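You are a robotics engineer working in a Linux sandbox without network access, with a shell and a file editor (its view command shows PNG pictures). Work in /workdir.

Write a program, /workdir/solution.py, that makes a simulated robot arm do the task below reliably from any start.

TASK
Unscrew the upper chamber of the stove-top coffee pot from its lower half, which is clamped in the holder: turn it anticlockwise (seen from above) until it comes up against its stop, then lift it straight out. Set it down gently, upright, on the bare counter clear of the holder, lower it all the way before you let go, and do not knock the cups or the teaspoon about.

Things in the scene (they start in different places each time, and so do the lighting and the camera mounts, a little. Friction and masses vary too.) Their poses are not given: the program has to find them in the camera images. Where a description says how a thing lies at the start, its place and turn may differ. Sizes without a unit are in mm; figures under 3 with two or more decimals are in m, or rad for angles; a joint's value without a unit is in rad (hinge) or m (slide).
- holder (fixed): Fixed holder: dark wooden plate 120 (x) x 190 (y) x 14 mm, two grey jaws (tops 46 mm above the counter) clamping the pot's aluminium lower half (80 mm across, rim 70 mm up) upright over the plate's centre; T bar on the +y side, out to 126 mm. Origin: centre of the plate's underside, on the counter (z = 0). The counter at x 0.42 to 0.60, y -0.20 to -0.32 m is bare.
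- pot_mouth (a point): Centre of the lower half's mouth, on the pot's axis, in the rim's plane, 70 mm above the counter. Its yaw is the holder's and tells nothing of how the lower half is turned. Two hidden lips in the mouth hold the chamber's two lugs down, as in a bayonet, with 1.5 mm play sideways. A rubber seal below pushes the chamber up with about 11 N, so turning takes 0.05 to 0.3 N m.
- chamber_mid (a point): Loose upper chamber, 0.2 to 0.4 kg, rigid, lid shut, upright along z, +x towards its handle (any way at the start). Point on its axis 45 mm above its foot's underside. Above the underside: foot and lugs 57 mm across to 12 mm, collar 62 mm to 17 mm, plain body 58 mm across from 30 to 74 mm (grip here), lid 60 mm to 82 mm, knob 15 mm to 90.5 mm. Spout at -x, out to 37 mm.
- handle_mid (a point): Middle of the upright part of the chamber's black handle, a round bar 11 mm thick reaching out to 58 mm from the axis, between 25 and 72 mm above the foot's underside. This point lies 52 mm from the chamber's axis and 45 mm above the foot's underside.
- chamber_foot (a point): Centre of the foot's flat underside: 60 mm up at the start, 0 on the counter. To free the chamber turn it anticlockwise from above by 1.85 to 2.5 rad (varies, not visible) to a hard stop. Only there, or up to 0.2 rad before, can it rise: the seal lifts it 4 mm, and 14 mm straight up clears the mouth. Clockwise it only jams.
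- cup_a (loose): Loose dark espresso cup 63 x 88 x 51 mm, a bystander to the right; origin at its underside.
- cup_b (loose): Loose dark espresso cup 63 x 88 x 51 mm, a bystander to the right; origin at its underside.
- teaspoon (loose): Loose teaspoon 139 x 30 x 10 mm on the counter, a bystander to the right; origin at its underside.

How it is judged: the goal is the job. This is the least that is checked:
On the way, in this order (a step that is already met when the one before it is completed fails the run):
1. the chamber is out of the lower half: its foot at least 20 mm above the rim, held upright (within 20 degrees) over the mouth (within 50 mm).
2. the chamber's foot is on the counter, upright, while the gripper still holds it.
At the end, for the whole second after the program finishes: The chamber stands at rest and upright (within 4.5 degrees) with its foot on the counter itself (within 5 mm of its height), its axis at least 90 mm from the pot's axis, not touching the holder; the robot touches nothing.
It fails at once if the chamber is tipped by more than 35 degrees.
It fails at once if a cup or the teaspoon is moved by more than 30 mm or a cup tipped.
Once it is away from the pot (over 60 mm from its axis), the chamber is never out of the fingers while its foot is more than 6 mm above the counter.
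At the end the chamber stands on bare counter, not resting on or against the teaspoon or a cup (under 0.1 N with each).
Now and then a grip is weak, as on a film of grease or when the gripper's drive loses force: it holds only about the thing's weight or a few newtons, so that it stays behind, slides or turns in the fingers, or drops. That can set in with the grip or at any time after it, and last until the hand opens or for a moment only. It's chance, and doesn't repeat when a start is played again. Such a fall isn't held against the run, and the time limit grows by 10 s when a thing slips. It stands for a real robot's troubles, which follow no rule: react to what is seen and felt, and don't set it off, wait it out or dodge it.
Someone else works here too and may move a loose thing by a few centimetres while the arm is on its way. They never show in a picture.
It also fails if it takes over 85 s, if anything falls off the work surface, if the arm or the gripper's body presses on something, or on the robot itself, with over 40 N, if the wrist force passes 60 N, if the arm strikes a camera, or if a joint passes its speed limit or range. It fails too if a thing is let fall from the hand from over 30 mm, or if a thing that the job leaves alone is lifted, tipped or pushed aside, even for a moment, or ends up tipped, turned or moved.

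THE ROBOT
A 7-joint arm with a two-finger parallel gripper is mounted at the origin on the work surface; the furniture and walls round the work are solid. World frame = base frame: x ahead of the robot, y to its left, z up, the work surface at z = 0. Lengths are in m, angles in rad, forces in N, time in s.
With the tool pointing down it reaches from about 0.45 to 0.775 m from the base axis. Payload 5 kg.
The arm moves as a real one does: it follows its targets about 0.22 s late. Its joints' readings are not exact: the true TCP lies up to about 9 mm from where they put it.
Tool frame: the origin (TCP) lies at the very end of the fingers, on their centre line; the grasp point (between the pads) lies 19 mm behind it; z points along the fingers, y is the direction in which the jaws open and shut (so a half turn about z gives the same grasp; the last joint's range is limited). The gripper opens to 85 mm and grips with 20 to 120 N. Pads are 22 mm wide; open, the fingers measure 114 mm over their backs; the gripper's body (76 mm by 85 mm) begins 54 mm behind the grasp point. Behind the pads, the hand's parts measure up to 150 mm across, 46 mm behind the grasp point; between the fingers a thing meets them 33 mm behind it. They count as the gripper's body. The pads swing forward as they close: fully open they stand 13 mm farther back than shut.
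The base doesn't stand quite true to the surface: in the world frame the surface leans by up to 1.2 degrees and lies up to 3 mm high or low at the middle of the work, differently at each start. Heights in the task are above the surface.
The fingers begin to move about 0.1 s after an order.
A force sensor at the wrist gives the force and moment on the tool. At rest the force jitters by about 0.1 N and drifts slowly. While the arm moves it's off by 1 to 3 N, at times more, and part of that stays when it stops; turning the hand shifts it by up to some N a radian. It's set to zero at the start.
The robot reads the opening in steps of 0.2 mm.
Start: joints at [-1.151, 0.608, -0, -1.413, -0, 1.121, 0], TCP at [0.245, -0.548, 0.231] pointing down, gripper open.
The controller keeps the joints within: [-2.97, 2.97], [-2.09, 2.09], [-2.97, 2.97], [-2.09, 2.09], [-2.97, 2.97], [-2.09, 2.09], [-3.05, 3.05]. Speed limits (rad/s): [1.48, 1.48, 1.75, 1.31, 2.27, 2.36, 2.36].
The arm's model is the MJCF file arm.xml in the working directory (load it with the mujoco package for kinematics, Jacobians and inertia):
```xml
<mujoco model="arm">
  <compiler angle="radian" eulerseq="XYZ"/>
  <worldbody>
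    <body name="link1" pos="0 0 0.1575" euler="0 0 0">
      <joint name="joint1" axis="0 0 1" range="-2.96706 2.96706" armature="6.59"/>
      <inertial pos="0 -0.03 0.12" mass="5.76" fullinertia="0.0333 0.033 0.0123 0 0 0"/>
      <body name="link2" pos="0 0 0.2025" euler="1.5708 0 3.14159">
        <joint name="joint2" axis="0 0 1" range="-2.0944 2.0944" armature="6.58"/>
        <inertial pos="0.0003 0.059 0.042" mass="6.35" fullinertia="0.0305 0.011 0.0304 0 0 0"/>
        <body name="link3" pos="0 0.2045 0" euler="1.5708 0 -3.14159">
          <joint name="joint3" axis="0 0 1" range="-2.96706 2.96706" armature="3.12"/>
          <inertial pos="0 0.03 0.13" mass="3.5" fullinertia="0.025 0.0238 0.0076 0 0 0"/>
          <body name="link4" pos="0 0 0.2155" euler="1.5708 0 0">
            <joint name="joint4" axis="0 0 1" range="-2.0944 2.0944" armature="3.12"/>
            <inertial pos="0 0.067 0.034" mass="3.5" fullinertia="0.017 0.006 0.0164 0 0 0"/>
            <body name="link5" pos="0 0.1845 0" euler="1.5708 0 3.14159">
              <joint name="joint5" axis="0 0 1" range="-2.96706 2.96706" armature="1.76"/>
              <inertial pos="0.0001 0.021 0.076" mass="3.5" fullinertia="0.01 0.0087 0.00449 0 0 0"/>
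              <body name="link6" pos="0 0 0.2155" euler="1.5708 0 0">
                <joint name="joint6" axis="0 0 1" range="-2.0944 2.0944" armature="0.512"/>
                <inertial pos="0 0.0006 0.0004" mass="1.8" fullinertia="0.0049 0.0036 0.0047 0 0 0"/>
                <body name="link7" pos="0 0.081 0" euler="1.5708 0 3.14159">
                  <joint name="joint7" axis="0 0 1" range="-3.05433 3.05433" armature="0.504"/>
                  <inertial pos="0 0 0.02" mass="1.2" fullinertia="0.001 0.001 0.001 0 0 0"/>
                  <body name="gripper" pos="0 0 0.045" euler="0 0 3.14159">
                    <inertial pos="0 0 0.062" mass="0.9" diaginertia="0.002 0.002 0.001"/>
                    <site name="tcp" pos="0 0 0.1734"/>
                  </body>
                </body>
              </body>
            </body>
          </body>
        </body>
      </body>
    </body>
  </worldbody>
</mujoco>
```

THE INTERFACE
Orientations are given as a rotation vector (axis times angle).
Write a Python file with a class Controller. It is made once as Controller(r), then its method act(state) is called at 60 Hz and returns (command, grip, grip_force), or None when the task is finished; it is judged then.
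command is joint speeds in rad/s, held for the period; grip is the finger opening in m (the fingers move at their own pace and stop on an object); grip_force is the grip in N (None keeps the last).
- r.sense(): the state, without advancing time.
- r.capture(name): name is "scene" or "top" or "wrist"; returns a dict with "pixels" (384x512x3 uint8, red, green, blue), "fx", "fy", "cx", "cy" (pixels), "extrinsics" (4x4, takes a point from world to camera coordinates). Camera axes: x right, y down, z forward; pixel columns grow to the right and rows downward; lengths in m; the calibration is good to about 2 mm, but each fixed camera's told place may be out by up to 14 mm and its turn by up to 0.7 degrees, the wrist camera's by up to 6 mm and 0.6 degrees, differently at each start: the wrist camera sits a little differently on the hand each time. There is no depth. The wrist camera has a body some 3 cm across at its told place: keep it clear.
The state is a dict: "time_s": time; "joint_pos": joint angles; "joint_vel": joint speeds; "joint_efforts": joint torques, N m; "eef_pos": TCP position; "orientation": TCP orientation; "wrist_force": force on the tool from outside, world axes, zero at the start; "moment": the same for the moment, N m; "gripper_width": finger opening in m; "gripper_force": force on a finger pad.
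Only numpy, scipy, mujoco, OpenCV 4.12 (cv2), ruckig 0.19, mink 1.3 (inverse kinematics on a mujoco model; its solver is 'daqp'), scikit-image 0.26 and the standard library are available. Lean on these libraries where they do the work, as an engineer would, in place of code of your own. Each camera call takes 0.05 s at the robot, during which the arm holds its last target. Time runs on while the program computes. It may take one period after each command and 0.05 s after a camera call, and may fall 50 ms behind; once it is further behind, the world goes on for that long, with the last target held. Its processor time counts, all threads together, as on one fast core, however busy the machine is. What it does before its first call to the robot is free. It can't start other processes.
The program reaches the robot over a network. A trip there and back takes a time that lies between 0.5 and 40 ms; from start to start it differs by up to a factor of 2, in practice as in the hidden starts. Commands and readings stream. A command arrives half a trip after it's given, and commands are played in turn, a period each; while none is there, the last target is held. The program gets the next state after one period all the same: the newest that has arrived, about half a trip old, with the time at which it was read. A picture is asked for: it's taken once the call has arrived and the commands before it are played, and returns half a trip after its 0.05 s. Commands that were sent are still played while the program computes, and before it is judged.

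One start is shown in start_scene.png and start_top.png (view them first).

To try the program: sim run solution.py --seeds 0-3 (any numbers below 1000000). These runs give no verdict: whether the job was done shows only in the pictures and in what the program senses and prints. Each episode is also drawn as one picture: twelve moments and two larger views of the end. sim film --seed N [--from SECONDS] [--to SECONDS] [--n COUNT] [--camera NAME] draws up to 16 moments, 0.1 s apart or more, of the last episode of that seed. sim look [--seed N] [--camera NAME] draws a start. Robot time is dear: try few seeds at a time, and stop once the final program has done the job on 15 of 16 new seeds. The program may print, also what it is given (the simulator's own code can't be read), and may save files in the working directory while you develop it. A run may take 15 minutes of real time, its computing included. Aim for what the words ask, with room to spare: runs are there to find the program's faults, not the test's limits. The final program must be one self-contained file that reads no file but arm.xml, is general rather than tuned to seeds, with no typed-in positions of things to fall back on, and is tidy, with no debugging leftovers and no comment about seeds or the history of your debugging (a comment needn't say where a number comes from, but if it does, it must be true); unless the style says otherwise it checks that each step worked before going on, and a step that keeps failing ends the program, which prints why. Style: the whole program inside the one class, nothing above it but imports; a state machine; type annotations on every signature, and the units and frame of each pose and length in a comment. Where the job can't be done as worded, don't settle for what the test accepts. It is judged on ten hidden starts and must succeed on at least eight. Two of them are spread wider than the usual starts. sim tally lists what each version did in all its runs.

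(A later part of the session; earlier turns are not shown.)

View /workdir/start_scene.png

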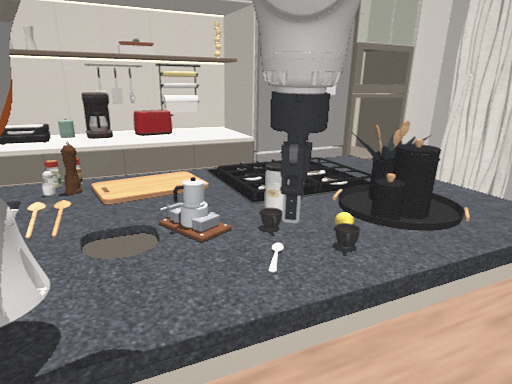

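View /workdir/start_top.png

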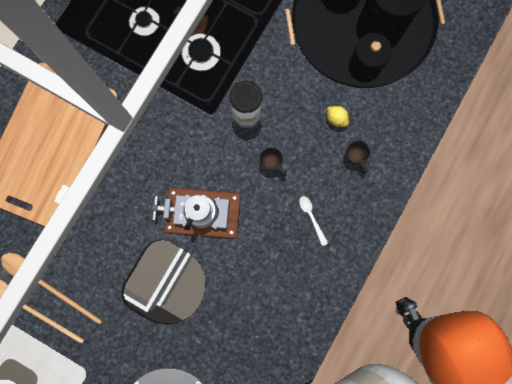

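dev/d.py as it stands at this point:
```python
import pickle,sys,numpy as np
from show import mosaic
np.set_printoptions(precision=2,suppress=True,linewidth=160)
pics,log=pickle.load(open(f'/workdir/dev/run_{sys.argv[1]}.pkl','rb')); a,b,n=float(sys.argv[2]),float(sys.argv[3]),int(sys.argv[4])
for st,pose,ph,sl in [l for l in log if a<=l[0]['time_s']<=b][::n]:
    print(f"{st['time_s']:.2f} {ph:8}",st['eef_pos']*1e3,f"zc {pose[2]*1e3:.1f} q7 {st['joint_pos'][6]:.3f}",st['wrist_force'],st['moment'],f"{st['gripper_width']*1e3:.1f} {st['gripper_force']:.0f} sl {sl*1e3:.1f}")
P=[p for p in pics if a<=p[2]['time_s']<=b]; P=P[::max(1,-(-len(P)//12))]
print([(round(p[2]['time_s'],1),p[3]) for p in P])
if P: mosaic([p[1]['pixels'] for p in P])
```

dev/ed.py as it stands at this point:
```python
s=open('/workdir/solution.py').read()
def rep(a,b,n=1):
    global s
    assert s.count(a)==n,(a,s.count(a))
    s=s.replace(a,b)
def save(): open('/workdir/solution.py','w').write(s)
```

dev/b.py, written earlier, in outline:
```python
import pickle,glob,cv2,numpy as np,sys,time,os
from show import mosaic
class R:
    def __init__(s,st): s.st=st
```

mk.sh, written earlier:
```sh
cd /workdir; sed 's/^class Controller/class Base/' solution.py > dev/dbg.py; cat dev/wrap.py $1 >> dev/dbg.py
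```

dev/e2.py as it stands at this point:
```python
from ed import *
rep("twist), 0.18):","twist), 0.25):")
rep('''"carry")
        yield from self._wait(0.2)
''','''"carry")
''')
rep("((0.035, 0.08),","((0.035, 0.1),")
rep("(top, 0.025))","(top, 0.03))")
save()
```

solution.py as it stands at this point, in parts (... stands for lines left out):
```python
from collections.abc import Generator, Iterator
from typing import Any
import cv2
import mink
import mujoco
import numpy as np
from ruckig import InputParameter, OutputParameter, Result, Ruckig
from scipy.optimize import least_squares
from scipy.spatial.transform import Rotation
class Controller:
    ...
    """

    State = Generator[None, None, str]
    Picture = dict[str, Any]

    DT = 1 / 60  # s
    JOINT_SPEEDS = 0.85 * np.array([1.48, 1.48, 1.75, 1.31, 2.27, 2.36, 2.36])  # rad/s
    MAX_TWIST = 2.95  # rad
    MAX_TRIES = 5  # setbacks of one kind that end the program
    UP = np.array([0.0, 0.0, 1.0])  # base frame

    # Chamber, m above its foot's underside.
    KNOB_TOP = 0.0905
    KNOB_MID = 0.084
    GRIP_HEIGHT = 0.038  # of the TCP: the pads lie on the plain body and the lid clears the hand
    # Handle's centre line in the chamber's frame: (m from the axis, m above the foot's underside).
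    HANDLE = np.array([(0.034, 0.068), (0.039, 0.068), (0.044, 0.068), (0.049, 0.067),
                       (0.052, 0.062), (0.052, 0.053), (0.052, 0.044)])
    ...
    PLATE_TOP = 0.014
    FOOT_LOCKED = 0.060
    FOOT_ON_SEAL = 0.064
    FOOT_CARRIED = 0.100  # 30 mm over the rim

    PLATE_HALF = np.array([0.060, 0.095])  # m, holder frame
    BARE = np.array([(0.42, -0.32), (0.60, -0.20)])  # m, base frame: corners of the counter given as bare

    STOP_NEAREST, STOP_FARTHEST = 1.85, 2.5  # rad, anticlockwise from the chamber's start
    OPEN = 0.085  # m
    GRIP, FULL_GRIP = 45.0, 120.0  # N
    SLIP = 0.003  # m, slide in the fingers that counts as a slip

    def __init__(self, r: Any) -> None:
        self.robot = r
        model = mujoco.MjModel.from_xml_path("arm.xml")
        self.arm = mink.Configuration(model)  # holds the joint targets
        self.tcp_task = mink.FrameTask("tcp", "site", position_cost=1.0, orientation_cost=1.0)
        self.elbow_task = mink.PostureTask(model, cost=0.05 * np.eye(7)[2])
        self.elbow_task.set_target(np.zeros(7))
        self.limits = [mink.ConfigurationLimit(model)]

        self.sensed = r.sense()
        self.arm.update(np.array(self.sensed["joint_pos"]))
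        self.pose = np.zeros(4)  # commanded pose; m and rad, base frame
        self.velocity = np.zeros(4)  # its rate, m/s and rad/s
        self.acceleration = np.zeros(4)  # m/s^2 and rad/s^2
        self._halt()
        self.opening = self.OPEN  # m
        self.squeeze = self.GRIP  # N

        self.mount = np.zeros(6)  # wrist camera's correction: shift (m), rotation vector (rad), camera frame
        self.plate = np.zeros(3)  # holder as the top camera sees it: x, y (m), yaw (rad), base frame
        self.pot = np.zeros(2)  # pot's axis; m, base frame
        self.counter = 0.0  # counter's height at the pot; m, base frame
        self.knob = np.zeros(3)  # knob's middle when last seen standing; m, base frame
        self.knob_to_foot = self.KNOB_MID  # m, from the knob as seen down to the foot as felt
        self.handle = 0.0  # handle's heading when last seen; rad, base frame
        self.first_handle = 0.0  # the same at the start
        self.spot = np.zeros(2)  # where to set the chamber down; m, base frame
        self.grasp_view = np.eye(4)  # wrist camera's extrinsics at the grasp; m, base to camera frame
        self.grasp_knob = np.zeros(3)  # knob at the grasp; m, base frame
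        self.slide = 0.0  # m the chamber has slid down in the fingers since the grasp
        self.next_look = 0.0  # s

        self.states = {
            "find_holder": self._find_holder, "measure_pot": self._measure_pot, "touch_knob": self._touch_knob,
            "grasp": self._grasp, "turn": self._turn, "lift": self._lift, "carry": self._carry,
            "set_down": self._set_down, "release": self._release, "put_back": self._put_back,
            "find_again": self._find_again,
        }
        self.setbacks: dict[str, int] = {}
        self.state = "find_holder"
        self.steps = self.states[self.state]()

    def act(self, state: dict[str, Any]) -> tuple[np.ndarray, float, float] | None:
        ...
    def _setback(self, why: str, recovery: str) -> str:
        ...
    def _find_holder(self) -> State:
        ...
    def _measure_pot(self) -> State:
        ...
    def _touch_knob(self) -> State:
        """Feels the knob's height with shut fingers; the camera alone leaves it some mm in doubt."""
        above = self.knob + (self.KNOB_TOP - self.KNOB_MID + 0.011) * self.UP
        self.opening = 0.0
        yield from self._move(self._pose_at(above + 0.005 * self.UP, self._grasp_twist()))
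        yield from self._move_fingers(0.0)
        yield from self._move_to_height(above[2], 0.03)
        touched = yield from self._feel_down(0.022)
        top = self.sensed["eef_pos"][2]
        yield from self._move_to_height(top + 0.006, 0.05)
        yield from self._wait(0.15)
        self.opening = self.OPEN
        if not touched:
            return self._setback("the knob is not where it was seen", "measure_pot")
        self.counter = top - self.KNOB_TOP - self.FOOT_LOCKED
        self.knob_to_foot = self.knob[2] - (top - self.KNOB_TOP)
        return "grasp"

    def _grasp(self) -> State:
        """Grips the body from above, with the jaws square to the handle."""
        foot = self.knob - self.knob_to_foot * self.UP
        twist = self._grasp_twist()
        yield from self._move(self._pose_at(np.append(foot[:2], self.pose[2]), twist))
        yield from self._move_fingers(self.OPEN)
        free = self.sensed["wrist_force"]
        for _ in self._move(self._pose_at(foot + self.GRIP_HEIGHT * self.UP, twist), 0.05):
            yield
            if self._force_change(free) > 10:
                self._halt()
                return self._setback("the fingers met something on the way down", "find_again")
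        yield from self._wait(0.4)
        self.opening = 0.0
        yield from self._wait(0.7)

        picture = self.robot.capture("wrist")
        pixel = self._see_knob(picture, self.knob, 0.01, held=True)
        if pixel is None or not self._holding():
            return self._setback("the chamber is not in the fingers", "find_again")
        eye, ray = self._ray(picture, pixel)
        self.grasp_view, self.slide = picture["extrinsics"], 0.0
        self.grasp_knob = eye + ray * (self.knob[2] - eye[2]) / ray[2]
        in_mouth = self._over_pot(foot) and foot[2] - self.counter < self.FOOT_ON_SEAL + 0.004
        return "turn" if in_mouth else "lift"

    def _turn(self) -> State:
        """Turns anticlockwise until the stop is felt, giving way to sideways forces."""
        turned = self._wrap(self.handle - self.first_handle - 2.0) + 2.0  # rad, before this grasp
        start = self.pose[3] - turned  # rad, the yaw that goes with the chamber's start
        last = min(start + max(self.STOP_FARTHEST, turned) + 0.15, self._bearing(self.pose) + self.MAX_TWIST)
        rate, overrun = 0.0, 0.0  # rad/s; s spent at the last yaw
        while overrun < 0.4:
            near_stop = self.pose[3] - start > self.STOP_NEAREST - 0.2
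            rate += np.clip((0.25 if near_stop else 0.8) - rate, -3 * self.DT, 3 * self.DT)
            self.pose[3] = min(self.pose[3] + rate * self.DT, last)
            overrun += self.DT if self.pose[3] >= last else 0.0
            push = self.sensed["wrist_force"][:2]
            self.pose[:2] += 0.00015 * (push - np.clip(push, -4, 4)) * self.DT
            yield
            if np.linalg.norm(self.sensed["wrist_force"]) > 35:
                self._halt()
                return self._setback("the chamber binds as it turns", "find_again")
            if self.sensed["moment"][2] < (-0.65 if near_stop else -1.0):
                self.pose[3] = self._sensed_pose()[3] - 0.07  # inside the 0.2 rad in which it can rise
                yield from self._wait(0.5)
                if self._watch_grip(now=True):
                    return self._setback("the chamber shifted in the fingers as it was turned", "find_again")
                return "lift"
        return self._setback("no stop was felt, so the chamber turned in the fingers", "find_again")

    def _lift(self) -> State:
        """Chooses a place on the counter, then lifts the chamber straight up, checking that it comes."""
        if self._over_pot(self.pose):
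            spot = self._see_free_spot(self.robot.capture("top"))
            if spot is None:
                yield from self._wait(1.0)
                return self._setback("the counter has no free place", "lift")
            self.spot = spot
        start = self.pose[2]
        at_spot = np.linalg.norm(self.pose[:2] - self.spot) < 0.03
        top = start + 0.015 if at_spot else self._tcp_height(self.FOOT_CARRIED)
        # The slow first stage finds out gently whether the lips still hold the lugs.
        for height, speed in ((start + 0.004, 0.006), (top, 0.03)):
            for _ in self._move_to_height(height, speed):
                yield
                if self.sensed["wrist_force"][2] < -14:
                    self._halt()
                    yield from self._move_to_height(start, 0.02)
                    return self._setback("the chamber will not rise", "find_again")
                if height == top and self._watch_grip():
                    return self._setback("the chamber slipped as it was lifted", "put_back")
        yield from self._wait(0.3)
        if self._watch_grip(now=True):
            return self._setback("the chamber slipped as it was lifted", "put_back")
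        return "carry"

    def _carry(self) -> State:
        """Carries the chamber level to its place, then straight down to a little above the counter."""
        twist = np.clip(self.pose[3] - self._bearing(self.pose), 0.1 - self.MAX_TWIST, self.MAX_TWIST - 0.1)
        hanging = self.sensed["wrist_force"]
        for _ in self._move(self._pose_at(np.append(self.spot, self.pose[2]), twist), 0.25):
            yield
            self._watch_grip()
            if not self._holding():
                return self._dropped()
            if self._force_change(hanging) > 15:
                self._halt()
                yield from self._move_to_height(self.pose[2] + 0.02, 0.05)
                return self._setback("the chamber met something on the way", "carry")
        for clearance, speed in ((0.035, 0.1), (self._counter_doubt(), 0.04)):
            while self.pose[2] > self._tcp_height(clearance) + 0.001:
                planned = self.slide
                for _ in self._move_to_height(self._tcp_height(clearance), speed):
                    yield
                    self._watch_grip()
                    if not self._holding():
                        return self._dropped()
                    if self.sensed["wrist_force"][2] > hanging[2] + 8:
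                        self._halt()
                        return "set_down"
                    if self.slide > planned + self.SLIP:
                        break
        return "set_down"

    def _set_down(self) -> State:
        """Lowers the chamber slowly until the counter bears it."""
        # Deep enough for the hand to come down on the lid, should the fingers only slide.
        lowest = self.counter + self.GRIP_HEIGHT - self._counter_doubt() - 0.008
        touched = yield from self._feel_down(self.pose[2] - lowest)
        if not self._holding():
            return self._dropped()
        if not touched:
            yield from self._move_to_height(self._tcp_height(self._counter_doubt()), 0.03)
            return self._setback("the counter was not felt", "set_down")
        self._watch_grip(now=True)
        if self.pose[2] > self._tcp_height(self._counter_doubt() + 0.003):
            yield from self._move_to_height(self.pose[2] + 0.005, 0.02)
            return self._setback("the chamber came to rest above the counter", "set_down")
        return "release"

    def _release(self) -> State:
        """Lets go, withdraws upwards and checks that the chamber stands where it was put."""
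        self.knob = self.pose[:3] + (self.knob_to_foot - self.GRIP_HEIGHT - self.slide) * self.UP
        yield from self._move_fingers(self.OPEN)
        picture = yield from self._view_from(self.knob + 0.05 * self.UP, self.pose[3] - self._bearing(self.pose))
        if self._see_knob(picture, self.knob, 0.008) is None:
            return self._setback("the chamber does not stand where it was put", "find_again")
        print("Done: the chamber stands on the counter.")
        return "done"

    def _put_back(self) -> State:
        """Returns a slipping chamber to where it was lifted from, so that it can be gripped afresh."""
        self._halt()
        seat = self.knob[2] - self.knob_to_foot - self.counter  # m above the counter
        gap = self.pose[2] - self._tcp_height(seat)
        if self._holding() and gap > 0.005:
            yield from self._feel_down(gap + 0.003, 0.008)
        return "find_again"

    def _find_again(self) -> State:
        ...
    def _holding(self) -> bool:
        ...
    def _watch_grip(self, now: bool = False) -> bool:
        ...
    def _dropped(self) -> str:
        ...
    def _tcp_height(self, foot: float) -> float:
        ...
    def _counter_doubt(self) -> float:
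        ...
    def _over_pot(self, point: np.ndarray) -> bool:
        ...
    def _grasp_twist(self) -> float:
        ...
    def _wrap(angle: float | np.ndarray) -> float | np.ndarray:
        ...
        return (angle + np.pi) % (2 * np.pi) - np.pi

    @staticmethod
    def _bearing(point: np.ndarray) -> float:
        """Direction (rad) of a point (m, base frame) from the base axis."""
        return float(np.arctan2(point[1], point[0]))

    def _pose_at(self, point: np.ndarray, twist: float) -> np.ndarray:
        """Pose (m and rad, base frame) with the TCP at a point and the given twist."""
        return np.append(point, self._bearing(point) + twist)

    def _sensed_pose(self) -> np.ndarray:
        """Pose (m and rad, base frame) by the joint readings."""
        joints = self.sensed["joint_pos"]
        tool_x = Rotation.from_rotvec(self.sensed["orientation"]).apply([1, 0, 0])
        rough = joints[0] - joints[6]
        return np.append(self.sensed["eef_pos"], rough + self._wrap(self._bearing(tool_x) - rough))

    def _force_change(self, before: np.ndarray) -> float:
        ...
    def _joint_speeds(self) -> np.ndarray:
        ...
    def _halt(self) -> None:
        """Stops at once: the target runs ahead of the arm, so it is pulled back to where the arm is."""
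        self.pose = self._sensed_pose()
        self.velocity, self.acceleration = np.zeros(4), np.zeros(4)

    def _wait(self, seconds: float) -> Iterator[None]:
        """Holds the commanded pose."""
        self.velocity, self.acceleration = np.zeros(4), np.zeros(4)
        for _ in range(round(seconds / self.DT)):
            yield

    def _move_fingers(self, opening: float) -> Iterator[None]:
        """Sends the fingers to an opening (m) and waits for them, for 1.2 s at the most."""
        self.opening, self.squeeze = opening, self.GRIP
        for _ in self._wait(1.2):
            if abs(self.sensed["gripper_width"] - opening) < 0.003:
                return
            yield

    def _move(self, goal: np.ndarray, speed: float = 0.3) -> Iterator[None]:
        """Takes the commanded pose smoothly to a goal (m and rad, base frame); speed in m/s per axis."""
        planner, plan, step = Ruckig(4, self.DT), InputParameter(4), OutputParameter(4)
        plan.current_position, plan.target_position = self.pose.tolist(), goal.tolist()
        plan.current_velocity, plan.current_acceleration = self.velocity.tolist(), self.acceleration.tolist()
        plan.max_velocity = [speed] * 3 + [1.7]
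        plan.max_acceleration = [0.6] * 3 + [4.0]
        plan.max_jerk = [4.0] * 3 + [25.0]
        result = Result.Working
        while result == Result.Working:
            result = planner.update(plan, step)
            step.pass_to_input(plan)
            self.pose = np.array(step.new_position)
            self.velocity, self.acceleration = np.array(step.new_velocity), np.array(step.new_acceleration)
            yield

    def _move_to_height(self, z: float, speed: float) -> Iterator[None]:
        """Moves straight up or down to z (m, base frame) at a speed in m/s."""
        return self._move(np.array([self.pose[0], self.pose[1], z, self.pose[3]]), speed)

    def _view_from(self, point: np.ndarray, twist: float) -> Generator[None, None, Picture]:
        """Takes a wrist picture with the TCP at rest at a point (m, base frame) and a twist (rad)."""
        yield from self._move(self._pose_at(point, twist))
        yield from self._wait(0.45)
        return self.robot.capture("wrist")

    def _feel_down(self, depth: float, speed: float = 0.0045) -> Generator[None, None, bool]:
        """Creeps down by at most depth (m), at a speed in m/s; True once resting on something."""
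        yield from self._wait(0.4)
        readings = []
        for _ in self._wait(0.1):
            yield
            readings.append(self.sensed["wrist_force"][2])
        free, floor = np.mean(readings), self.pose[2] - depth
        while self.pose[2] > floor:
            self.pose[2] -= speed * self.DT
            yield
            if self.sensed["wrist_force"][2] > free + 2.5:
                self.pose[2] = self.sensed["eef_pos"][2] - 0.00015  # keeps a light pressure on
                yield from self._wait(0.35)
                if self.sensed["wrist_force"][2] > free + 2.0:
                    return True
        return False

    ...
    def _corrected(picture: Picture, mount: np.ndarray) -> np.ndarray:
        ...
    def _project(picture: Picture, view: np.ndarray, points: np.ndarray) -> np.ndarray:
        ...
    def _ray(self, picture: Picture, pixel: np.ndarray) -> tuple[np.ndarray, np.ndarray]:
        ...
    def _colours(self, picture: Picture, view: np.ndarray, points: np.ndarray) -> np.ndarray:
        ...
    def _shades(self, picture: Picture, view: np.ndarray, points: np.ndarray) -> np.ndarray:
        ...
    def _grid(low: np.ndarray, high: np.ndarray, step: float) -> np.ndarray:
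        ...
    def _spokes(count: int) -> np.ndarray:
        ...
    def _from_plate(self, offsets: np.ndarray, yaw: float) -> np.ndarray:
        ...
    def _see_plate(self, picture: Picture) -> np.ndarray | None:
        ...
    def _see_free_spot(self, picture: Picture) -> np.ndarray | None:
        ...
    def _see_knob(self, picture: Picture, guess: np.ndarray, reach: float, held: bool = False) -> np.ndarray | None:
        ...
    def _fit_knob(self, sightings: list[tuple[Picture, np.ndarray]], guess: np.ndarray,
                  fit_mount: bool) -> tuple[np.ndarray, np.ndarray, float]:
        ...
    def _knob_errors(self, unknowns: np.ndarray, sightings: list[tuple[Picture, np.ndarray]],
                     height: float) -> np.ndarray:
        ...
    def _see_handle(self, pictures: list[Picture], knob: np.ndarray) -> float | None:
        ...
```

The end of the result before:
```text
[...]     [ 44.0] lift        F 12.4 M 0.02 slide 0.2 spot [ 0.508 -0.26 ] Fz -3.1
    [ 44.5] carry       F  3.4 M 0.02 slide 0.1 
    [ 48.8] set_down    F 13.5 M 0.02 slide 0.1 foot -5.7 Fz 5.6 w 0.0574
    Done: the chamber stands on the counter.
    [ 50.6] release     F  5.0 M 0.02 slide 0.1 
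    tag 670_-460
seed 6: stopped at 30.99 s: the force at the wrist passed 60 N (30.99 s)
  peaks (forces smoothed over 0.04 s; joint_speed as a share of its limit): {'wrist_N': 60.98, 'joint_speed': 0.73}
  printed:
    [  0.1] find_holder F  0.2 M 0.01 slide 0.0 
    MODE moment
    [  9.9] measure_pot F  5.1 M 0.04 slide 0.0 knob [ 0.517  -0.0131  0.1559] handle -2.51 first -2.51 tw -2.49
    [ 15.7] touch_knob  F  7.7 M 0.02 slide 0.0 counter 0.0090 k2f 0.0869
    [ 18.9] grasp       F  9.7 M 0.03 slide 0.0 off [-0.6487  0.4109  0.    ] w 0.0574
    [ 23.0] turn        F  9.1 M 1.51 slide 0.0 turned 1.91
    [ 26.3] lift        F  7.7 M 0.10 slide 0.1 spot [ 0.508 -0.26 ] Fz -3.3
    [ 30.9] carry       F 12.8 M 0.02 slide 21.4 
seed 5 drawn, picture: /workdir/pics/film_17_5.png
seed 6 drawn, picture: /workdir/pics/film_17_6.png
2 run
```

```bash
cd /workdir; python dev/d.py 670_-460 41.2 42.4 3; python dev/d.py 670_-460 48.2 49.2 3
```

```text
41.21 grasp    [ 503.79 -256.38   40.86] zc 40.7 q7 1.275 [ 0.18 -0.01  0.13] [-0.01 -0.04 -0.01] 84.9 0 sl -0.0
41.26 grasp    [ 503.79 -256.36   40.79] zc 40.7 q7 1.275 [ 0.3  -0.08  0.17] [ 0.   -0.04 -0.01] 84.9 0 sl -0.0
41.31 grasp    [ 503.81 -256.39   40.76] zc 40.7 q7 1.275 [ 0.32 -0.16  0.25] [ 0.   -0.04 -0.01] 84.9 0 sl -0.0
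41.36 grasp    [ 503.81 -256.37   40.74] zc 40.7 q7 1.275 [ 0.33 -0.14 -0.05] [ 0.   -0.04 -0.  ] 82.7 0 sl -0.0
41.41 grasp    [ 503.81 -256.37   40.72] zc 40.7 q7 1.275 [ 0.32 -0.15  0.33] [-0.   -0.03 -0.01] 76.2 0 sl -0.0
41.46 grasp    [ 503.81 -256.4    40.72] zc 40.7 q7 1.275 [ 0.41 -0.15  0.2 ] [-0.   -0.03 -0.01] 69.4 0 sl -0.0
41.51 grasp    [ 503.8  -256.38   40.69] zc 40.7 q7 1.275 [ 0.42 -0.12  0.18] [ 0.   -0.02 -0.01] 62.3 0 sl -0.0
41.56 grasp    [ 504.1  -256.51   40.98] zc 40.7 q7 1.275 [-2.47  1.46 17.22] [0.41 0.48 0.  ] 57.6 45 sl -0.0
41.61 grasp    [ 504.06 -256.49   41.03] zc 40.7 q7 1.275 [-0.86  0.88 11.76] [0.21 0.09 0.01] 57.6 46 sl -0.0
41.66 grasp    [ 504.06 -256.47   41.03] zc 40.7 q7 1.275 [-1.05  0.97 12.06] [0.22 0.09 0.  ] 57.6 46 sl -0.0
41.71 grasp    [ 504.08 -256.48   41.03] zc 40.7 q7 1.275 [-0.91  1.02 12.06] [0.22 0.09 0.01] 57.6 46 sl -0.0
41.76 grasp    [ 504.06 -256.46   41.01] zc 40.7 q7 1.275 [-0.89  1.05 12.19] [ 0.21  0.09 -0.  ] 57.6 46 sl -0.0
41.81 grasp    [ 504.06 -256.47   41.02] zc 40.7 q7 1.275 [-0.91  1.03 12.05] [0.23 0.09 0.  ] 57.6 46 sl -0.0
41.86 grasp    [ 504.07 -256.48   41.03] zc 40.7 q7 1.275 [-1.04  0.9  12.15] [0.22 0.09 0.  ] 57.6 46 sl -0.0
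41.91 lift     [ 504.06 -256.45   41.02] zc 40.7 q7 1.275 [-1.14  1.06 12.23] [0.22 0.1  0.01] 57.6 46 sl 0.0
42.03 lift     [ 504.06 -256.47   41.02] zc 40.9 q7 1.275 [-1.03  1.08 12.28] [0.24 0.11 0.01] 57.6 46 sl 0.0
42.08 lift     [ 504.05 -256.47   41.02] zc 41.2 q7 1.275 [-1.04  1.09 12.15] [0.22 0.1  0.01] 57.6 46 sl 0.0
42.13 lift     [ 504.04 -256.47   41.02] zc 41.5 q7 1.275 [-0.98  0.92 11.48] [0.21 0.08 0.01] 57.6 46 sl 0.0
42.18 lift     [ 504.03 -256.44   41.05] zc 41.8 q7 1.275 [-0.58  0.66  8.61] [ 0.16 -0.01  0.  ] 57.4 46 sl 0.0
42.23 lift     [ 504.03 -256.46   41.12] zc 42.1 q7 1.275 [0.63 0.23 3.28] [ 0.04 -0.25  0.01] 57.4 47 sl 0.0
42.28 lift     [ 503.96 -256.44   41.18] zc 42.4 q7 1.275 [ 0.54 -0.14 -1.44] [-0.03 -0.18 -0.01] 57.4 48 sl 0.0
42.33 lift     [ 503.8  -256.36   41.27] zc 42.7 q7 1.275 [-0.16  0.1  -3.31] [ 0.   -0.01 -0.01] 57.4 49 sl 0.0
42.38 lift     [ 503.73 -256.33   41.46] zc 43.0 q7 1.275 [ 0.07 -0.03 -3.64] [ 0.01 -0.02 -0.01] 57.4 49 sl 0.0
[(41.9, 'grasp')]
48.21 set_down [ 507.91 -259.95   42.39] zc 41.4 q7 1.275 [ 0.09  0.01 -3.12] [ 0.   -0.03 -0.01] 57.4 49 sl 0.1
48.26 set_down [ 507.91 -259.95   42.16] zc 41.1 q7 1.275 [ 0.16  0.09 -3.04] [-0.   -0.03 -0.01] 57.4 49 sl 0.1
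48.31 set_down [ 507.9  -259.95   41.93] zc 40.9 q7 1.275 [ 0.28 -0.16 -3.01] [ 0.   -0.03 -0.  ] 57.4 49 sl 0.1
48.36 set_down [ 507.9  -259.97   41.72] zc 40.7 q7 1.275 [ 0.07 -0.3  -3.2 ] [ 0.01 -0.03  0.  ] 57.4 49 sl 0.1
48.41 set_down [ 507.91 -259.96   41.48] zc 40.5 q7 1.275 [ 0.05 -0.16 -3.15] [-0.01 -0.03 -0.01] 57.4 49 sl 0.1
48.46 set_down [ 507.9  -259.95   41.25] zc 40.2 q7 1.275 [-0.1  -0.12 -3.26] [ 0.   -0.03 -0.01] 57.4 49 sl 0.1
48.51 set_down [ 507.92 -259.97   41.11] zc 41.0 q7 1.275 [-2.48  0.84  7.38] [0.23 0.42 0.  ] 57.4 49 sl 0.1
48.56 set_down [ 507.96 -259.99   41.05] zc 41.0 q7 1.275 [-3.14  1.23 13.04] [0.34 0.6  0.  ] 57.4 50 sl 0.1
48.61 set_down [ 508.01 -260.04   41.06] zc 41.0 q7 1.275 [-2.76  1.3  11.2 ] [0.3  0.52 0.  ] 57.4 50 sl 0.1
48.66 set_down [ 508.01 -260.02   41.08] zc 41.0 q7 1.275 [-2.56  0.99  9.03] [ 0.25  0.44 -0.  ] 57.4 49 sl 0.1
48.71 set_down [ 508.01 -260.01   41.1 ] zc 41.0 q7 1.275 [-2.12  0.76  7.5 ] [0.21 0.38 0.01] 57.4 49 sl 0.1
48.76 set_down [ 508.02 -260.02   41.13] zc 41.0 q7 1.275 [-1.81  0.81  6.35] [ 0.2   0.34 -0.  ] 57.4 49 sl 0.1
48.81 set_down [ 508.   -259.99   41.11] zc 41.0 q7 1.275 [-1.78  0.52  5.73] [0.17 0.3  0.  ] 57.4 49 sl 0.1
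48.93 release  [ 508.   -260.01   41.13] zc 41.0 q7 1.275 [-1.57  0.49  4.73] [ 0.14  0.24 -0.  ] 57.4 49 sl 0.1
48.98 release  [ 508.01 -260.01   41.14] zc 41.0 q7 1.275 [-1.46  0.48  4.48] [ 0.14  0.23 -0.01] 57.4 49 sl 0.1
49.03 release  [ 508.   -259.99   41.12] zc 41.0 q7 1.275 [ 0.36 -0.29 -1.24] [-0.02 -0.08 -0.01] 58.0 20 sl 0.1
49.08 release  [ 507.99 -260.01   41.06] zc 41.0 q7 1.275 [ 0.05 -0.03  0.15] [-0.01 -0.02 -0.  ] 64.4 0 sl 0.1
49.13 release  [ 508.   -260.02   41.05] zc 41.0 q7 1.275 [-0.   -0.15  0.15] [-0.   -0.01 -0.01] 71.4 0 sl 0.1
49.18 release  [ 508.   -260.01   41.04] zc 41.0 q7 1.275 [-0.01 -0.17  0.08] [-0.   -0.02 -0.  ] 78.1 0 sl 0.1
[(48.8, 'set_down')]
```

```bash
cd /workdir; cat > dev/e3.py <<'E'
from ed import *
import ed
def between(a,b,new):
    i=ed.s.index(a); j=ed.s.index(b,i); ed.s=ed.s[:i]+new+ed.s[j:]
between("        for clearance, speed in ((0.035","    def _set_down",'''        # Speed is safe only while even a chamber that has slid to the fingertips stays clear of the counter.
        safe = self.counter + self._counter_doubt() + self.GRIP_HEIGHT + self.MAX_SLIDE
        for _ in self._move_to_height(min(self.pose[2], safe), 0.12):
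            yield
            self._watch_grip()
            if not self._holding():
                return self._dropped()
        return "set_down"

''')
rep("then straight down to a little above the counter.","then straight down towards the counter.")
rep('''        touched = yield from self._feel_down(self.pose[2] - lowest)
''','''        self._watch_grip(now=True)
        touched = yield from self._feel_down(self._tcp_height(self._counter_doubt()), lowest)
''')
rep("    SLIP = 0.003  # m, slide in the fingers that counts as a slip\n","    SLIP = 0.003  # m, slide in the fingers that counts as a slip\n    MAX_SLIDE = 0.035  # m, slide that leaves only the lid's edge between the pads\n")
between("    def _feel_down(","        yield from self._wait(0.4)\n        readings",'''    def _feel_down(self, expected: float, lowest: float) -> Generator[None, None, bool]:
        """Creeps down, slower still below the z where contact is expected (m, base frame); True once resting."""
''')
between("        free, floor = np.mean","            yield\n            if self.sensed",'''        free = np.mean(readings)
        while self.pose[2] > lowest:
            self.pose[2] -= (0.012 if self.pose[2] > expected else 0.0045) * self.DT
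''')
between("        above = self.knob + (self.KNOB_TOP","        top = self.sensed",'''        seen = self.knob + (self.KNOB_TOP - self.KNOB_MID) * self.UP
        self.opening = 0.0
        yield from self._move(self._pose_at(seen + 0.015 * self.UP, self._grasp_twist()))
        yield from self._move_fingers(0.0)
        touched = yield from self._feel_down(seen[2] + 0.007, seen[2] - 0.011)
''')
between("        seat = self.knob[2]","        return \"find_again\"",'''        seated = self._tcp_height(self.knob[2] - self.knob_to_foot - self.counter)
        if self._holding() and self.pose[2] > seated + 0.005:
            yield from self._feel_down(seated + 0.004, seated - 0.003)
''')
rep('''        yield from self._wait(0.4)
        self.opening = 0.0
        yield from self._wait(0.7)
''','''        yield from self._wait(0.2)
        for opening in np.linspace(0.072, 0.052, 36):  # the pads meet the body slowly
            self.opening = opening
            yield
        self.opening = 0.0
        yield from self._wait(0.4)
''')
save()
E
cd dev; python e3.py; cd ..; sh dev/mk.sh dev/inj.py; sim run dev/dbg.py --seeds 6-6; sh dev/mk.sh; sim run dev/dbg.py --seeds 11-18 | grep -v -e find_holder -e drawn
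```

```text
seed 6: ran (39.38 s)
  peaks (forces smoothed over 0.04 s; joint_speed as a share of its limit): {'wrist_N': 10.35, 'joint_speed': 0.73}
  printed:
    [  0.1] find_holder F  0.2 M 0.01 slide 0.0 
    MODE moment
    [  9.9] measure_pot F  5.1 M 0.04 slide 0.0 knob [ 0.517  -0.0131  0.1559] handle -2.51 first -2.51 tw -2.49
    [ 15.1] touch_knob  F  7.7 M 0.02 slide 0.0 counter 0.0090 k2f 0.0869
    [ 18.4] grasp       F  8.6 M 0.02 slide 0.0 off [-0.7552  0.4182  0.    ] w 0.0574
    [ 22.5] turn        F  9.3 M 1.49 slide 0.0 turned 1.91
    [ 25.8] lift        F  7.4 M 0.09 slide 0.1 spot [ 0.508 -0.26 ] Fz -3.5
    [ 29.4] carry       F  5.4 M 0.02 slide 0.1 
    [ 36.1] set_down    F 11.7 M 0.04 slide 0.0 foot 0.2 Fz 6.3 w 0.0574
    Done: the chamber stands on the counter.
    [ 37.9] release     F  6.3 M 0.04 slide 0.0 
    tag 510_-131
seed 6 drawn, picture: /workdir/pics/film_18_6.png
1 run
seed 11: ran (40.4 s)
  peaks (forces smoothed over 0.04 s; joint_speed as a share of its limit): {'wrist_N': 9.62, 'joint_speed': 0.73}
  printed:
    [ 10.2] measure_pot F  3.8 M 0.02 slide 0.0 knob [0.5164 0.0303 0.1411] handle 2.65 first 2.65 tw -0.55
    [ 15.1] touch_knob  F  8.3 M 0.01 slide 0.0 counter 0.0000 k2f 0.0811
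    [ 18.4] grasp       F  8.5 M 0.02 slide 0.0 off [ 0.2702 -0.0187  0.    ] w 0.0574
    [ 23.2] turn        F 11.0 M 1.56 slide 0.1 turned 2.08
    [ 26.8] lift        F  9.5 M 0.11 slide 0.1 spot [ 0.508 -0.26 ] Fz -2.4
    [ 30.9] carry       F  4.4 M 0.01 slide 0.1 
    [ 37.1] set_down    F 10.1 M 0.03 slide 0.2 foot 3.1 Fz 4.1 w 0.0574
    Done: the chamber stands on the counter.
    [ 38.9] release     F  4.0 M 0.02 slide 0.2 
    tag 495_303
seed 12: ran (41.62 s, 0.07 s of it while the program computed)
  peaks (forces smoothed over 0.04 s; joint_speed as a share of its limit): {'wrist_N': 10.76, 'joint_speed': 0.73}
  printed:
    [ 10.4] measure_pot F  5.0 M 0.02 slide 0.0 knob [0.5278 0.0939 0.149 ] handle 2.76 first 2.76 tw -0.56
    [ 16.4] touch_knob  F  9.0 M 0.02 slide 0.0 counter 0.0027 k2f 0.0863
    [ 19.8] grasp       F  9.3 M 0.02 slide 0.0 off [ 0.1299 -0.3289  0.    ] w 0.0574
    [ 24.5] turn        F 11.2 M 1.51 slide 0.3 turned 2.06
    [ 27.8] lift        F 11.0 M 0.14 slide 0.4 spot [ 0.508 -0.26 ] Fz -2.1
    [ 32.0] carry       F  4.3 M 0.01 slide 0.2 
    [ 38.2] set_down    F 11.8 M 0.03 slide 0.2 foot 4.3 Fz 5.1 w 0.0574
    Done: the chamber stands on the counter.
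    [ 40.0] release     F  5.1 M 0.02 slide 0.2 
    tag 530_939
seed 13: ran (40.85 s, 0.12 s of it while the program computed)
  peaks (forces smoothed over 0.04 s; joint_speed as a share of its limit): {'wrist_N': 10.21, 'joint_speed': 0.73}
  printed:
    [ 10.0] measure_pot F  5.2 M 0.03 slide 0.0 knob [ 0.7044 -0.0137  0.1523] handle 2.65 first 2.65 tw -0.47
    [ 16.0] touch_knob  F  7.3 M 0.02 slide 0.0 counter 0.0066 k2f 0.0857
    [ 19.4] grasp       F  7.8 M 0.02 slide 0.0 off [-0.0313  0.2424  0.    ] w 0.0574
    [ 23.5] turn        F  9.3 M 1.72 slide 0.1 turned 1.93
    [ 26.9] lift        F  7.4 M 0.14 slide 0.2 spot [ 0.508 -0.26 ] Fz -3.6
    [ 30.4] carry       F  7.1 M 0.03 slide 0.2 
    [ 37.5] set_down    F 11.6 M 0.04 slide 0.1 foot -0.1 Fz 5.5 w 0.0574
    Done: the chamber stands on the counter.
    [ 39.3] release     F  5.2 M 0.03 slide 0.1 
    tag 715_-137
seed 14: ran (52.49 s)
  peaks (forces smoothed over 0.04 s; joint_speed as a share of its limit): {'wrist_N': 10.38, 'joint_speed': 0.73}
  printed:
    [ 10.4] measure_pot F  3.5 M 0.02 slide 0.0 knob [0.5058 0.0894 0.1449] handle -1.19 first -1.19 tw -1.36
    [ 15.3] touch_knob  F  7.5 M 0.02 slide 0.0 counter 0.0018 k2f 0.0831
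    [ 18.6] grasp       F  7.7 M 0.03 slide 0.0 off [-0.5966  0.4459  0.    ] w 0.0574
    25.1 s: no stop was felt, so the chamber turned in the fingers; trying again.
    [ 25.1] turn        F  9.0 M 0.34 slide 0.0 turned 2.65
    [ 29.4] find_again  F  3.6 M 0.21 slide 0.0 knob [0.505  0.088  0.1486] handle 1.08 first -1.19 tw -2.23
    [ 34.1] grasp       F  4.3 M 0.02 slide 0.0 off [-0.2761  0.9233  0.    ] w 0.0576
    [ 35.1] turn        F  5.2 M 1.51 slide 0.0 turned -0.04
    [ 38.3] lift        F  4.4 M 0.05 slide 0.1 spot [ 0.508 -0.256] Fz -3.4
    [ 42.7] carry       F  5.7 M 0.01 slide 0.1 
    [ 49.1] set_down    F 12.0 M 0.02 slide 0.1 foot 3.1 Fz 5.0 w 0.0574
    Done: the chamber stands on the counter.
    [ 51.0] release     F  4.5 M 0.02 slide 0.1 
    tag 500_894
seed 15: ran (52.93 s)
  peaks (forces smoothed over 0.04 s; joint_speed as a share of its limit): {'wrist_N': 10.28, 'joint_speed': 0.73}
  printed:
    [ 10.0] measure_pot F  4.3 M 0.03 slide 0.0 knob [ 0.6145 -0.031   0.1525] handle -2.79 first -2.79 tw -2.74
    [ 15.1] touch_knob  F  7.6 M 0.02 slide 0.0 counter 0.0065 k2f 0.0861
    [ 18.4] grasp       F  9.2 M 0.02 slide 0.0 off [-0.8553  0.2619  0.    ] w 0.0574
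    24.1 s: the chamber shifted in the fingers as it was turned; trying again.
    [ 24.1] turn        F  9.1 M 1.78 slide 0.0 turned 2.31
    [ 28.5] find_again  F  4.3 M 0.06 slide 0.0 knob [ 0.615  -0.0325  0.1565] handle -0.84 first -2.79 tw -0.78
    [ 33.8] grasp       F  7.2 M 0.03 slide 0.0 off [ 0.0344 -0.2376  0.    ] w 0.0576
    [ 35.0] turn        F  9.1 M 1.57 slide 0.0 turned -0.00
    [ 38.2] lift        F  4.8 M 0.08 slide 0.1 spot [ 0.508 -0.26 ] Fz -3.0
    [ 41.9] carry       F  5.6 M 0.02 slide 0.1 
    [ 49.5] set_down    F 11.8 M 0.02 slide 0.0 foot -3.9 Fz 5.9 w 0.0574
    Done: the chamber stands on the counter.
    [ 51.4] release     F  5.5 M 0.01 slide 0.0 
    tag 610_-310
seed 16: ran (40.59 s, 0.05 s of it while the program computed)
  peaks (forces smoothed over 0.04 s; joint_speed as a share of its limit): {'wrist_N': 9.93, 'joint_speed': 0.73}
  printed:
    [ 10.1] measure_pot F  4.9 M 0.03 slide 0.0 knob [0.6051 0.0405 0.1524] handle -1.01 first -1.01 tw -1.08
    [ 15.9] touch_knob  F  8.6 M 0.02 slide 0.0 counter 0.0062 k2f 0.0862
    [ 19.2] grasp       F  9.0 M 0.02 slide 0.0 off [-0.5558  0.216   0.    ] w 0.0574
    [ 23.6] turn        F 10.0 M 1.45 slide 0.1 turned 1.99
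    [ 26.9] lift        F  9.0 M 0.09 slide 0.1 spot [ 0.504 -0.256] Fz -2.2
    [ 30.9] carry       F  4.9 M 0.02 slide 0.1 
    [ 37.2] set_down    F 11.4 M 0.04 slide 0.1 foot 3.0 Fz 5.1 w 0.0574
    Done: the chamber stands on the counter.
    [ 39.0] release     F  5.0 M 0.02 slide 0.1 
    tag 590_405
seed 17: ran (42.83 s)
  peaks (forces smoothed over 0.04 s; joint_speed as a share of its limit): {'wrist_N': 9.07, 'joint_speed': 0.73}
  printed:
    [ 10.3] measure_pot F  4.9 M 0.03 slide 0.0 knob [0.5544 0.0667 0.1573] handle -1.78 first -1.78 tw -1.90
    [ 15.7] touch_knob  F  7.1 M 0.02 slide 0.0 counter 0.0109 k2f 0.0864
    [ 19.0] grasp       F  7.6 M 0.02 slide 0.0 off [-0.4258  0.0229  0.    ] w 0.0576
    [ 23.5] turn        F  9.7 M 1.59 slide 0.0 turned 2.03
    [ 27.0] lift        F  8.4 M 0.10 slide 0.0 spot [ 0.508 -0.26 ] Fz -3.5
    [ 31.4] carry       F  5.9 M 0.02 slide 0.1 
    [ 39.5] set_down    F 10.1 M 0.02 slide 0.0 foot -4.4 Fz 4.2 w 0.0574
    Done: the chamber stands on the counter.
    [ 41.3] release     F  4.0 M 0.02 slide 0.0 
    tag 540_667
seed 18: ran (41.13 s)
  peaks (forces smoothed over 0.04 s; joint_speed as a share of its limit): {'wrist_N': 9.33, 'joint_speed': 0.73}
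  printed:
    [ 10.3] measure_pot F  3.8 M 0.03 slide 0.0 knob [0.568  0.0715 0.1544] handle -2.09 first -2.09 tw -2.22
    [ 15.3] touch_knob  F  7.2 M 0.01 slide 0.0 counter 0.0083 k2f 0.0861
    [ 18.6] grasp       F  7.6 M 0.01 slide 0.0 off [-0.0162  0.6912  0.    ] w 0.0576
    [ 22.9] turn        F 10.0 M 1.43 slide 0.0 turned 1.97
    [ 26.3] lift        F  7.6 M 0.07 slide 0.0 spot [ 0.508 -0.26 ] Fz -3.7
    [ 30.4] carry       F  5.7 M 0.01 slide 0.0 
    [ 37.8] set_down    F  7.7 M 0.02 slide 0.0 foot -1.1 Fz 3.4 w 0.0574
    Done: the chamber stands on the counter.
    [ 39.6] release     F  3.1 M 0.02 slide 0.0 
    tag 570_715
8 run
```

```bash
cd /workdir; cat > dev/e4.py <<'E'
from ed import *
import ed
def between(a,b,new):
    i=ed.s.index(a); j=ed.s.index(b,i); ed.s=ed.s[:i]+new+ed.s[j:]
between("        self.pose = np.zeros(4)","        self.opening = self.OPEN  # m","        self.pose = self._sensed_pose()  # commanded pose; m and rad, base frame\n")
rep("        self.velocity, self.acceleration = np.zeros(4), np.zeros(4)\n","",2)
rep("mink.ConfigurationLimit(model)","mink.ConfigurationLimit(model, min_distance_from_limits=0.02)")
between("    def _move(self","    def _move_to_height",'''    def _move(self, goal: np.ndarray, speed: float = 0.3) -> Iterator[None]:
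        """Takes the commanded pose smoothly to a goal (m and rad, base frame); speed in m/s per axis.

        It is planned in radius, bearing, z and twist, which keeps the whole path within the arm's reach.
        """
        planner, plan, step = Ruckig(4, self.DT), InputParameter(4), OutputParameter(4)
        plan.current_position, plan.target_position = [
            [np.hypot(pose[0], pose[1]), self._bearing(pose), pose[2], self._twist(pose)] for pose in (self.pose, goal)]
        per_metre = np.array([1.0, 1 / np.hypot(goal[0], goal[1]), 1.0])
        plan.max_velocity = [*(speed * per_metre), 1.7]
        plan.max_acceleration = [*(0.6 * per_metre), 4.0]
        plan.max_jerk = [*(4.0 * per_metre), 25.0]
        result = Result.Working
        while result == Result.Working:
            result = planner.update(plan, step)
            step.pass_to_input(plan)
            radius, bearing, z, twist = step.new_position
            self.pose = np.array([radius * np.cos(bearing), radius * np.sin(bearing), z, bearing + twist])
            yield

''')
between("    def _pose_at(","    def _sensed_pose",'''    def _twist(self, pose: np.ndarray) -> float:
        """Twist (rad) of a pose (m and rad, base frame)."""
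        return pose[3] - self._bearing(pose)

    def _pose_at(self, point: np.ndarray, twist: float) -> np.ndarray:
        """Pose (m and rad, base frame) with this twist and the TCP at a point, or as near as the arm reaches."""
        radius = np.linalg.norm(point[:2])
        x, y = point[:2] * np.clip(radius, *self.REACH) / radius
        return np.array([x, y, point[2], self._bearing(point) + twist])

''')
rep("        twist = np.clip(self.pose[3] - self._bearing(self.pose), 0.1 - self.MAX_TWIST, self.MAX_TWIST - 0.1)\n","")
rep("np.append(self.spot, self.pose[2]), twist), 0.25)","np.append(self.spot, self.pose[2]), self._twist(self.pose)), 0.25)")
rep("self.pose[3] - self._bearing(self.pose)","self._twist(self.pose)",2)
rep("    MAX_TWIST = 2.95  # rad\n","    MAX_TWIST = 2.95  # rad\n    REACH = (0.425, 0.785)  # m from the base axis, with the tool pointing down\n")
rep('''        """Turns anticlockwise until''','''        """Turns anticlockwise until''')
save()
E
cd dev; python e4.py; cd ..
cat > dev/inj.py <<'E'
    def inject(s,st,out):
        if s.state=='measure_pot' and not hasattr(s,'mode'):
            s.mode={0:'carry',1:'moment'}[int(np.argmin([np.linalg.norm(s.plate[:2]-p) for p in [(.67,-.045),(.51,-.015)]]))]; print('MODE',s.mode); s.on=False
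        m=getattr(s,'mode',None)
        if m and not s.fired:
            if m=='moment' and s.state=='set_down' and st['eef_pos'][2]<s._tcp_height(0.025): s.on=s.fired=True; s.n=6
            if m=='carry' and s.state=='carry' and np.linalg.norm(st['eef_pos'][:2]-s.spot)<0.005: s.on=s.fired=True; s.n=2
        if m and s.on:
            s.n-=1; s.on=s.n>0
            return out[0],0.063,out[2]
        return out
E
sh dev/mk.sh dev/inj.py; sim run dev/dbg.py --seeds 5-6
for s in $(seq 100 139); do sim look --seed $s --camera top; done > dev/looks.txt
cat > dev/scan.py <<'E'
from b import *
pics,_=pickle.load(open('dev/exp_505.pkl','rb')); C=Controller(R(pics[0][2]))
for s,l in zip(range(100,140),open('dev/looks.txt')):
    p={**pics[0][1],'pixels':cv2.imread(l.split()[-1])[...,::-1].copy()}
    r=C._see_plate(p); print(s,r,round(C.dbg,2),end=' | ' if s%2==0 else '\n')
E
cd dev; python scan.py
```

```text
seed 5: ran (41.05 s)
  peaks (forces smoothed over 0.04 s; joint_speed as a share of its limit): {'wrist_N': 10.39, 'joint_speed': 0.72}
  printed:
    [  0.1] find_holder F  0.2 M 0.01 slide 0.0 
    MODE carry
    [ 10.7] measure_pot F  4.3 M 0.04 slide 0.0 knob [ 0.674  -0.046   0.1484] handle 2.51 first 2.51 tw -0.56
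    [ 15.3] touch_knob  F  7.6 M 0.02 slide 0.0 counter 0.0086 k2f 0.0798
    [ 18.6] grasp       F  9.1 M 0.02 slide 0.0 off [ 0.0779 -0.2272  0.    ] w 0.0576
    [ 24.0] turn        F 10.7 M 1.64 slide 0.0 turned 2.22
    [ 27.4] lift        F  8.0 M 0.09 slide 0.1 spot [ 0.508 -0.26 ] Fz -3.3
    [ 31.1] carry       F  8.3 M 0.04 slide 11.6 
    [ 37.8] set_down    F 10.9 M 0.05 slide 11.6 foot -3.6 Fz 4.6 w 0.0553
    Done: the chamber stands on the counter.
    [ 39.5] release     F  4.2 M 0.04 slide 11.6 
    tag 670_-460
seed 6: ran (36.01 s)
  peaks (forces smoothed over 0.04 s; joint_speed as a share of its limit): {'wrist_N': 16.94, 'joint_speed': 0.72}
  printed:
    [  0.1] find_holder F  0.2 M 0.01 slide 0.0 
    MODE moment
    [ 10.1] measure_pot F  5.1 M 0.04 slide 0.0 knob [ 0.517  -0.0131  0.1559] handle -2.48 first -2.48 tw -2.45
    [ 15.3] touch_knob  F  7.8 M 0.02 slide 0.0 counter 0.0090 k2f 0.0869
    [ 18.6] grasp       F  8.7 M 0.02 slide 0.0 off [-0.7565  0.384   0.    ] w 0.0574
    [ 22.7] turn        F  9.2 M 1.47 slide 0.0 turned 1.91
    [ 26.0] lift        F  7.5 M 0.09 slide 0.0 spot [ 0.508 -0.26 ] Fz -3.3
    [ 29.6] carry       F  5.5 M 0.02 slide 0.0 
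    [ 32.8] set_down    F 30.8 M 0.03 slide 22.6 foot 0.4 Fz -1.0 w 0.0566
    Done: the chamber stands on the counter.
    [ 34.5] release     F  2.6 M 0.02 slide 22.6 
    tag 510_-131
seed 5 drawn, picture: /workdir/pics/film_28_5.png
seed 6 drawn, picture: /workdir/pics/film_28_6.png
2 run
100 [ 0.535  -0.035  -0.3927] 0.69 | 101 [0.54   0.005  0.1309] 0.7
102 [ 0.505   0.01   -0.1309] 0.66 | 103 [ 0.53   -0.07    0.3927] 0.7
104 [ 0.635   0.01   -0.3927] 0.72 | 105 [0.59  0.015 0.   ] 0.69
106 [ 0.5  -0.06  0.  ] 0.75 | 107 [0.48   0.025  0.2618] 0.69
108 [ 0.585  -0.02   -0.1309] 0.69 | 109 [ 0.63    0.02   -0.1309] 0.65
110 [ 0.5  -0.08  0.  ] 0.81 | 111 [ 0.57   -0.14    0.2618] 0.67
112 [ 0.47    0.045  -0.3927] 0.73 | 113 [0.51   0.09   0.1309] 0.68
114 [0.455  0.04   0.2618] 0.74 | 115 [ 0.55   -0.055   0.3927] 0.59
116 [0.485  0.06   0.3927] 0.67 | 117 [ 0.655   0.04   -0.1309] 0.61
118 [ 0.62    0.07   -0.2618] 0.66 | 119 [ 0.565   0.1    -0.2618] 0.54
120 [ 0.645  -0.05    0.1309] 0.65 | 121 [0.5    0.01   0.1309] 0.67
122 [ 0.575  -0.04   -0.2618] 0.66 | 123 [ 0.67   -0.005  -0.2618] 0.68
124 [0.6    0.03   0.2618] 0.64 | 125 [ 0.675   0.03   -0.2618] 0.58
126 [0.555  0.04   0.5236] 0.69 | 127 [ 0.5    -0.03    0.3927] 0.67
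128 [0.53 0.   0.  ] 0.72 | 129 [ 0.505  -0.09    0.3927] 0.77
130 [ 0.57 -0.05  0.  ] 0.72 | 131 [ 0.595   0.065  -0.3927] 0.71
132 [0.59   0.07   0.3927] 0.67 | 133 [0.605  0.     0.1309] 0.53
134 [0.58   0.02   0.2618] 0.66 | 135 [0.58   0.07   0.5236] 0.62
136 [ 0.51    0.025  -0.1309] 0.74 | 137 [ 0.57   -0.03    0.1309] 0.7
138 [0.455  0.075  0.5236] 0.64 | 139 [ 0.615  -0.075  -0.3927] 0.67
```

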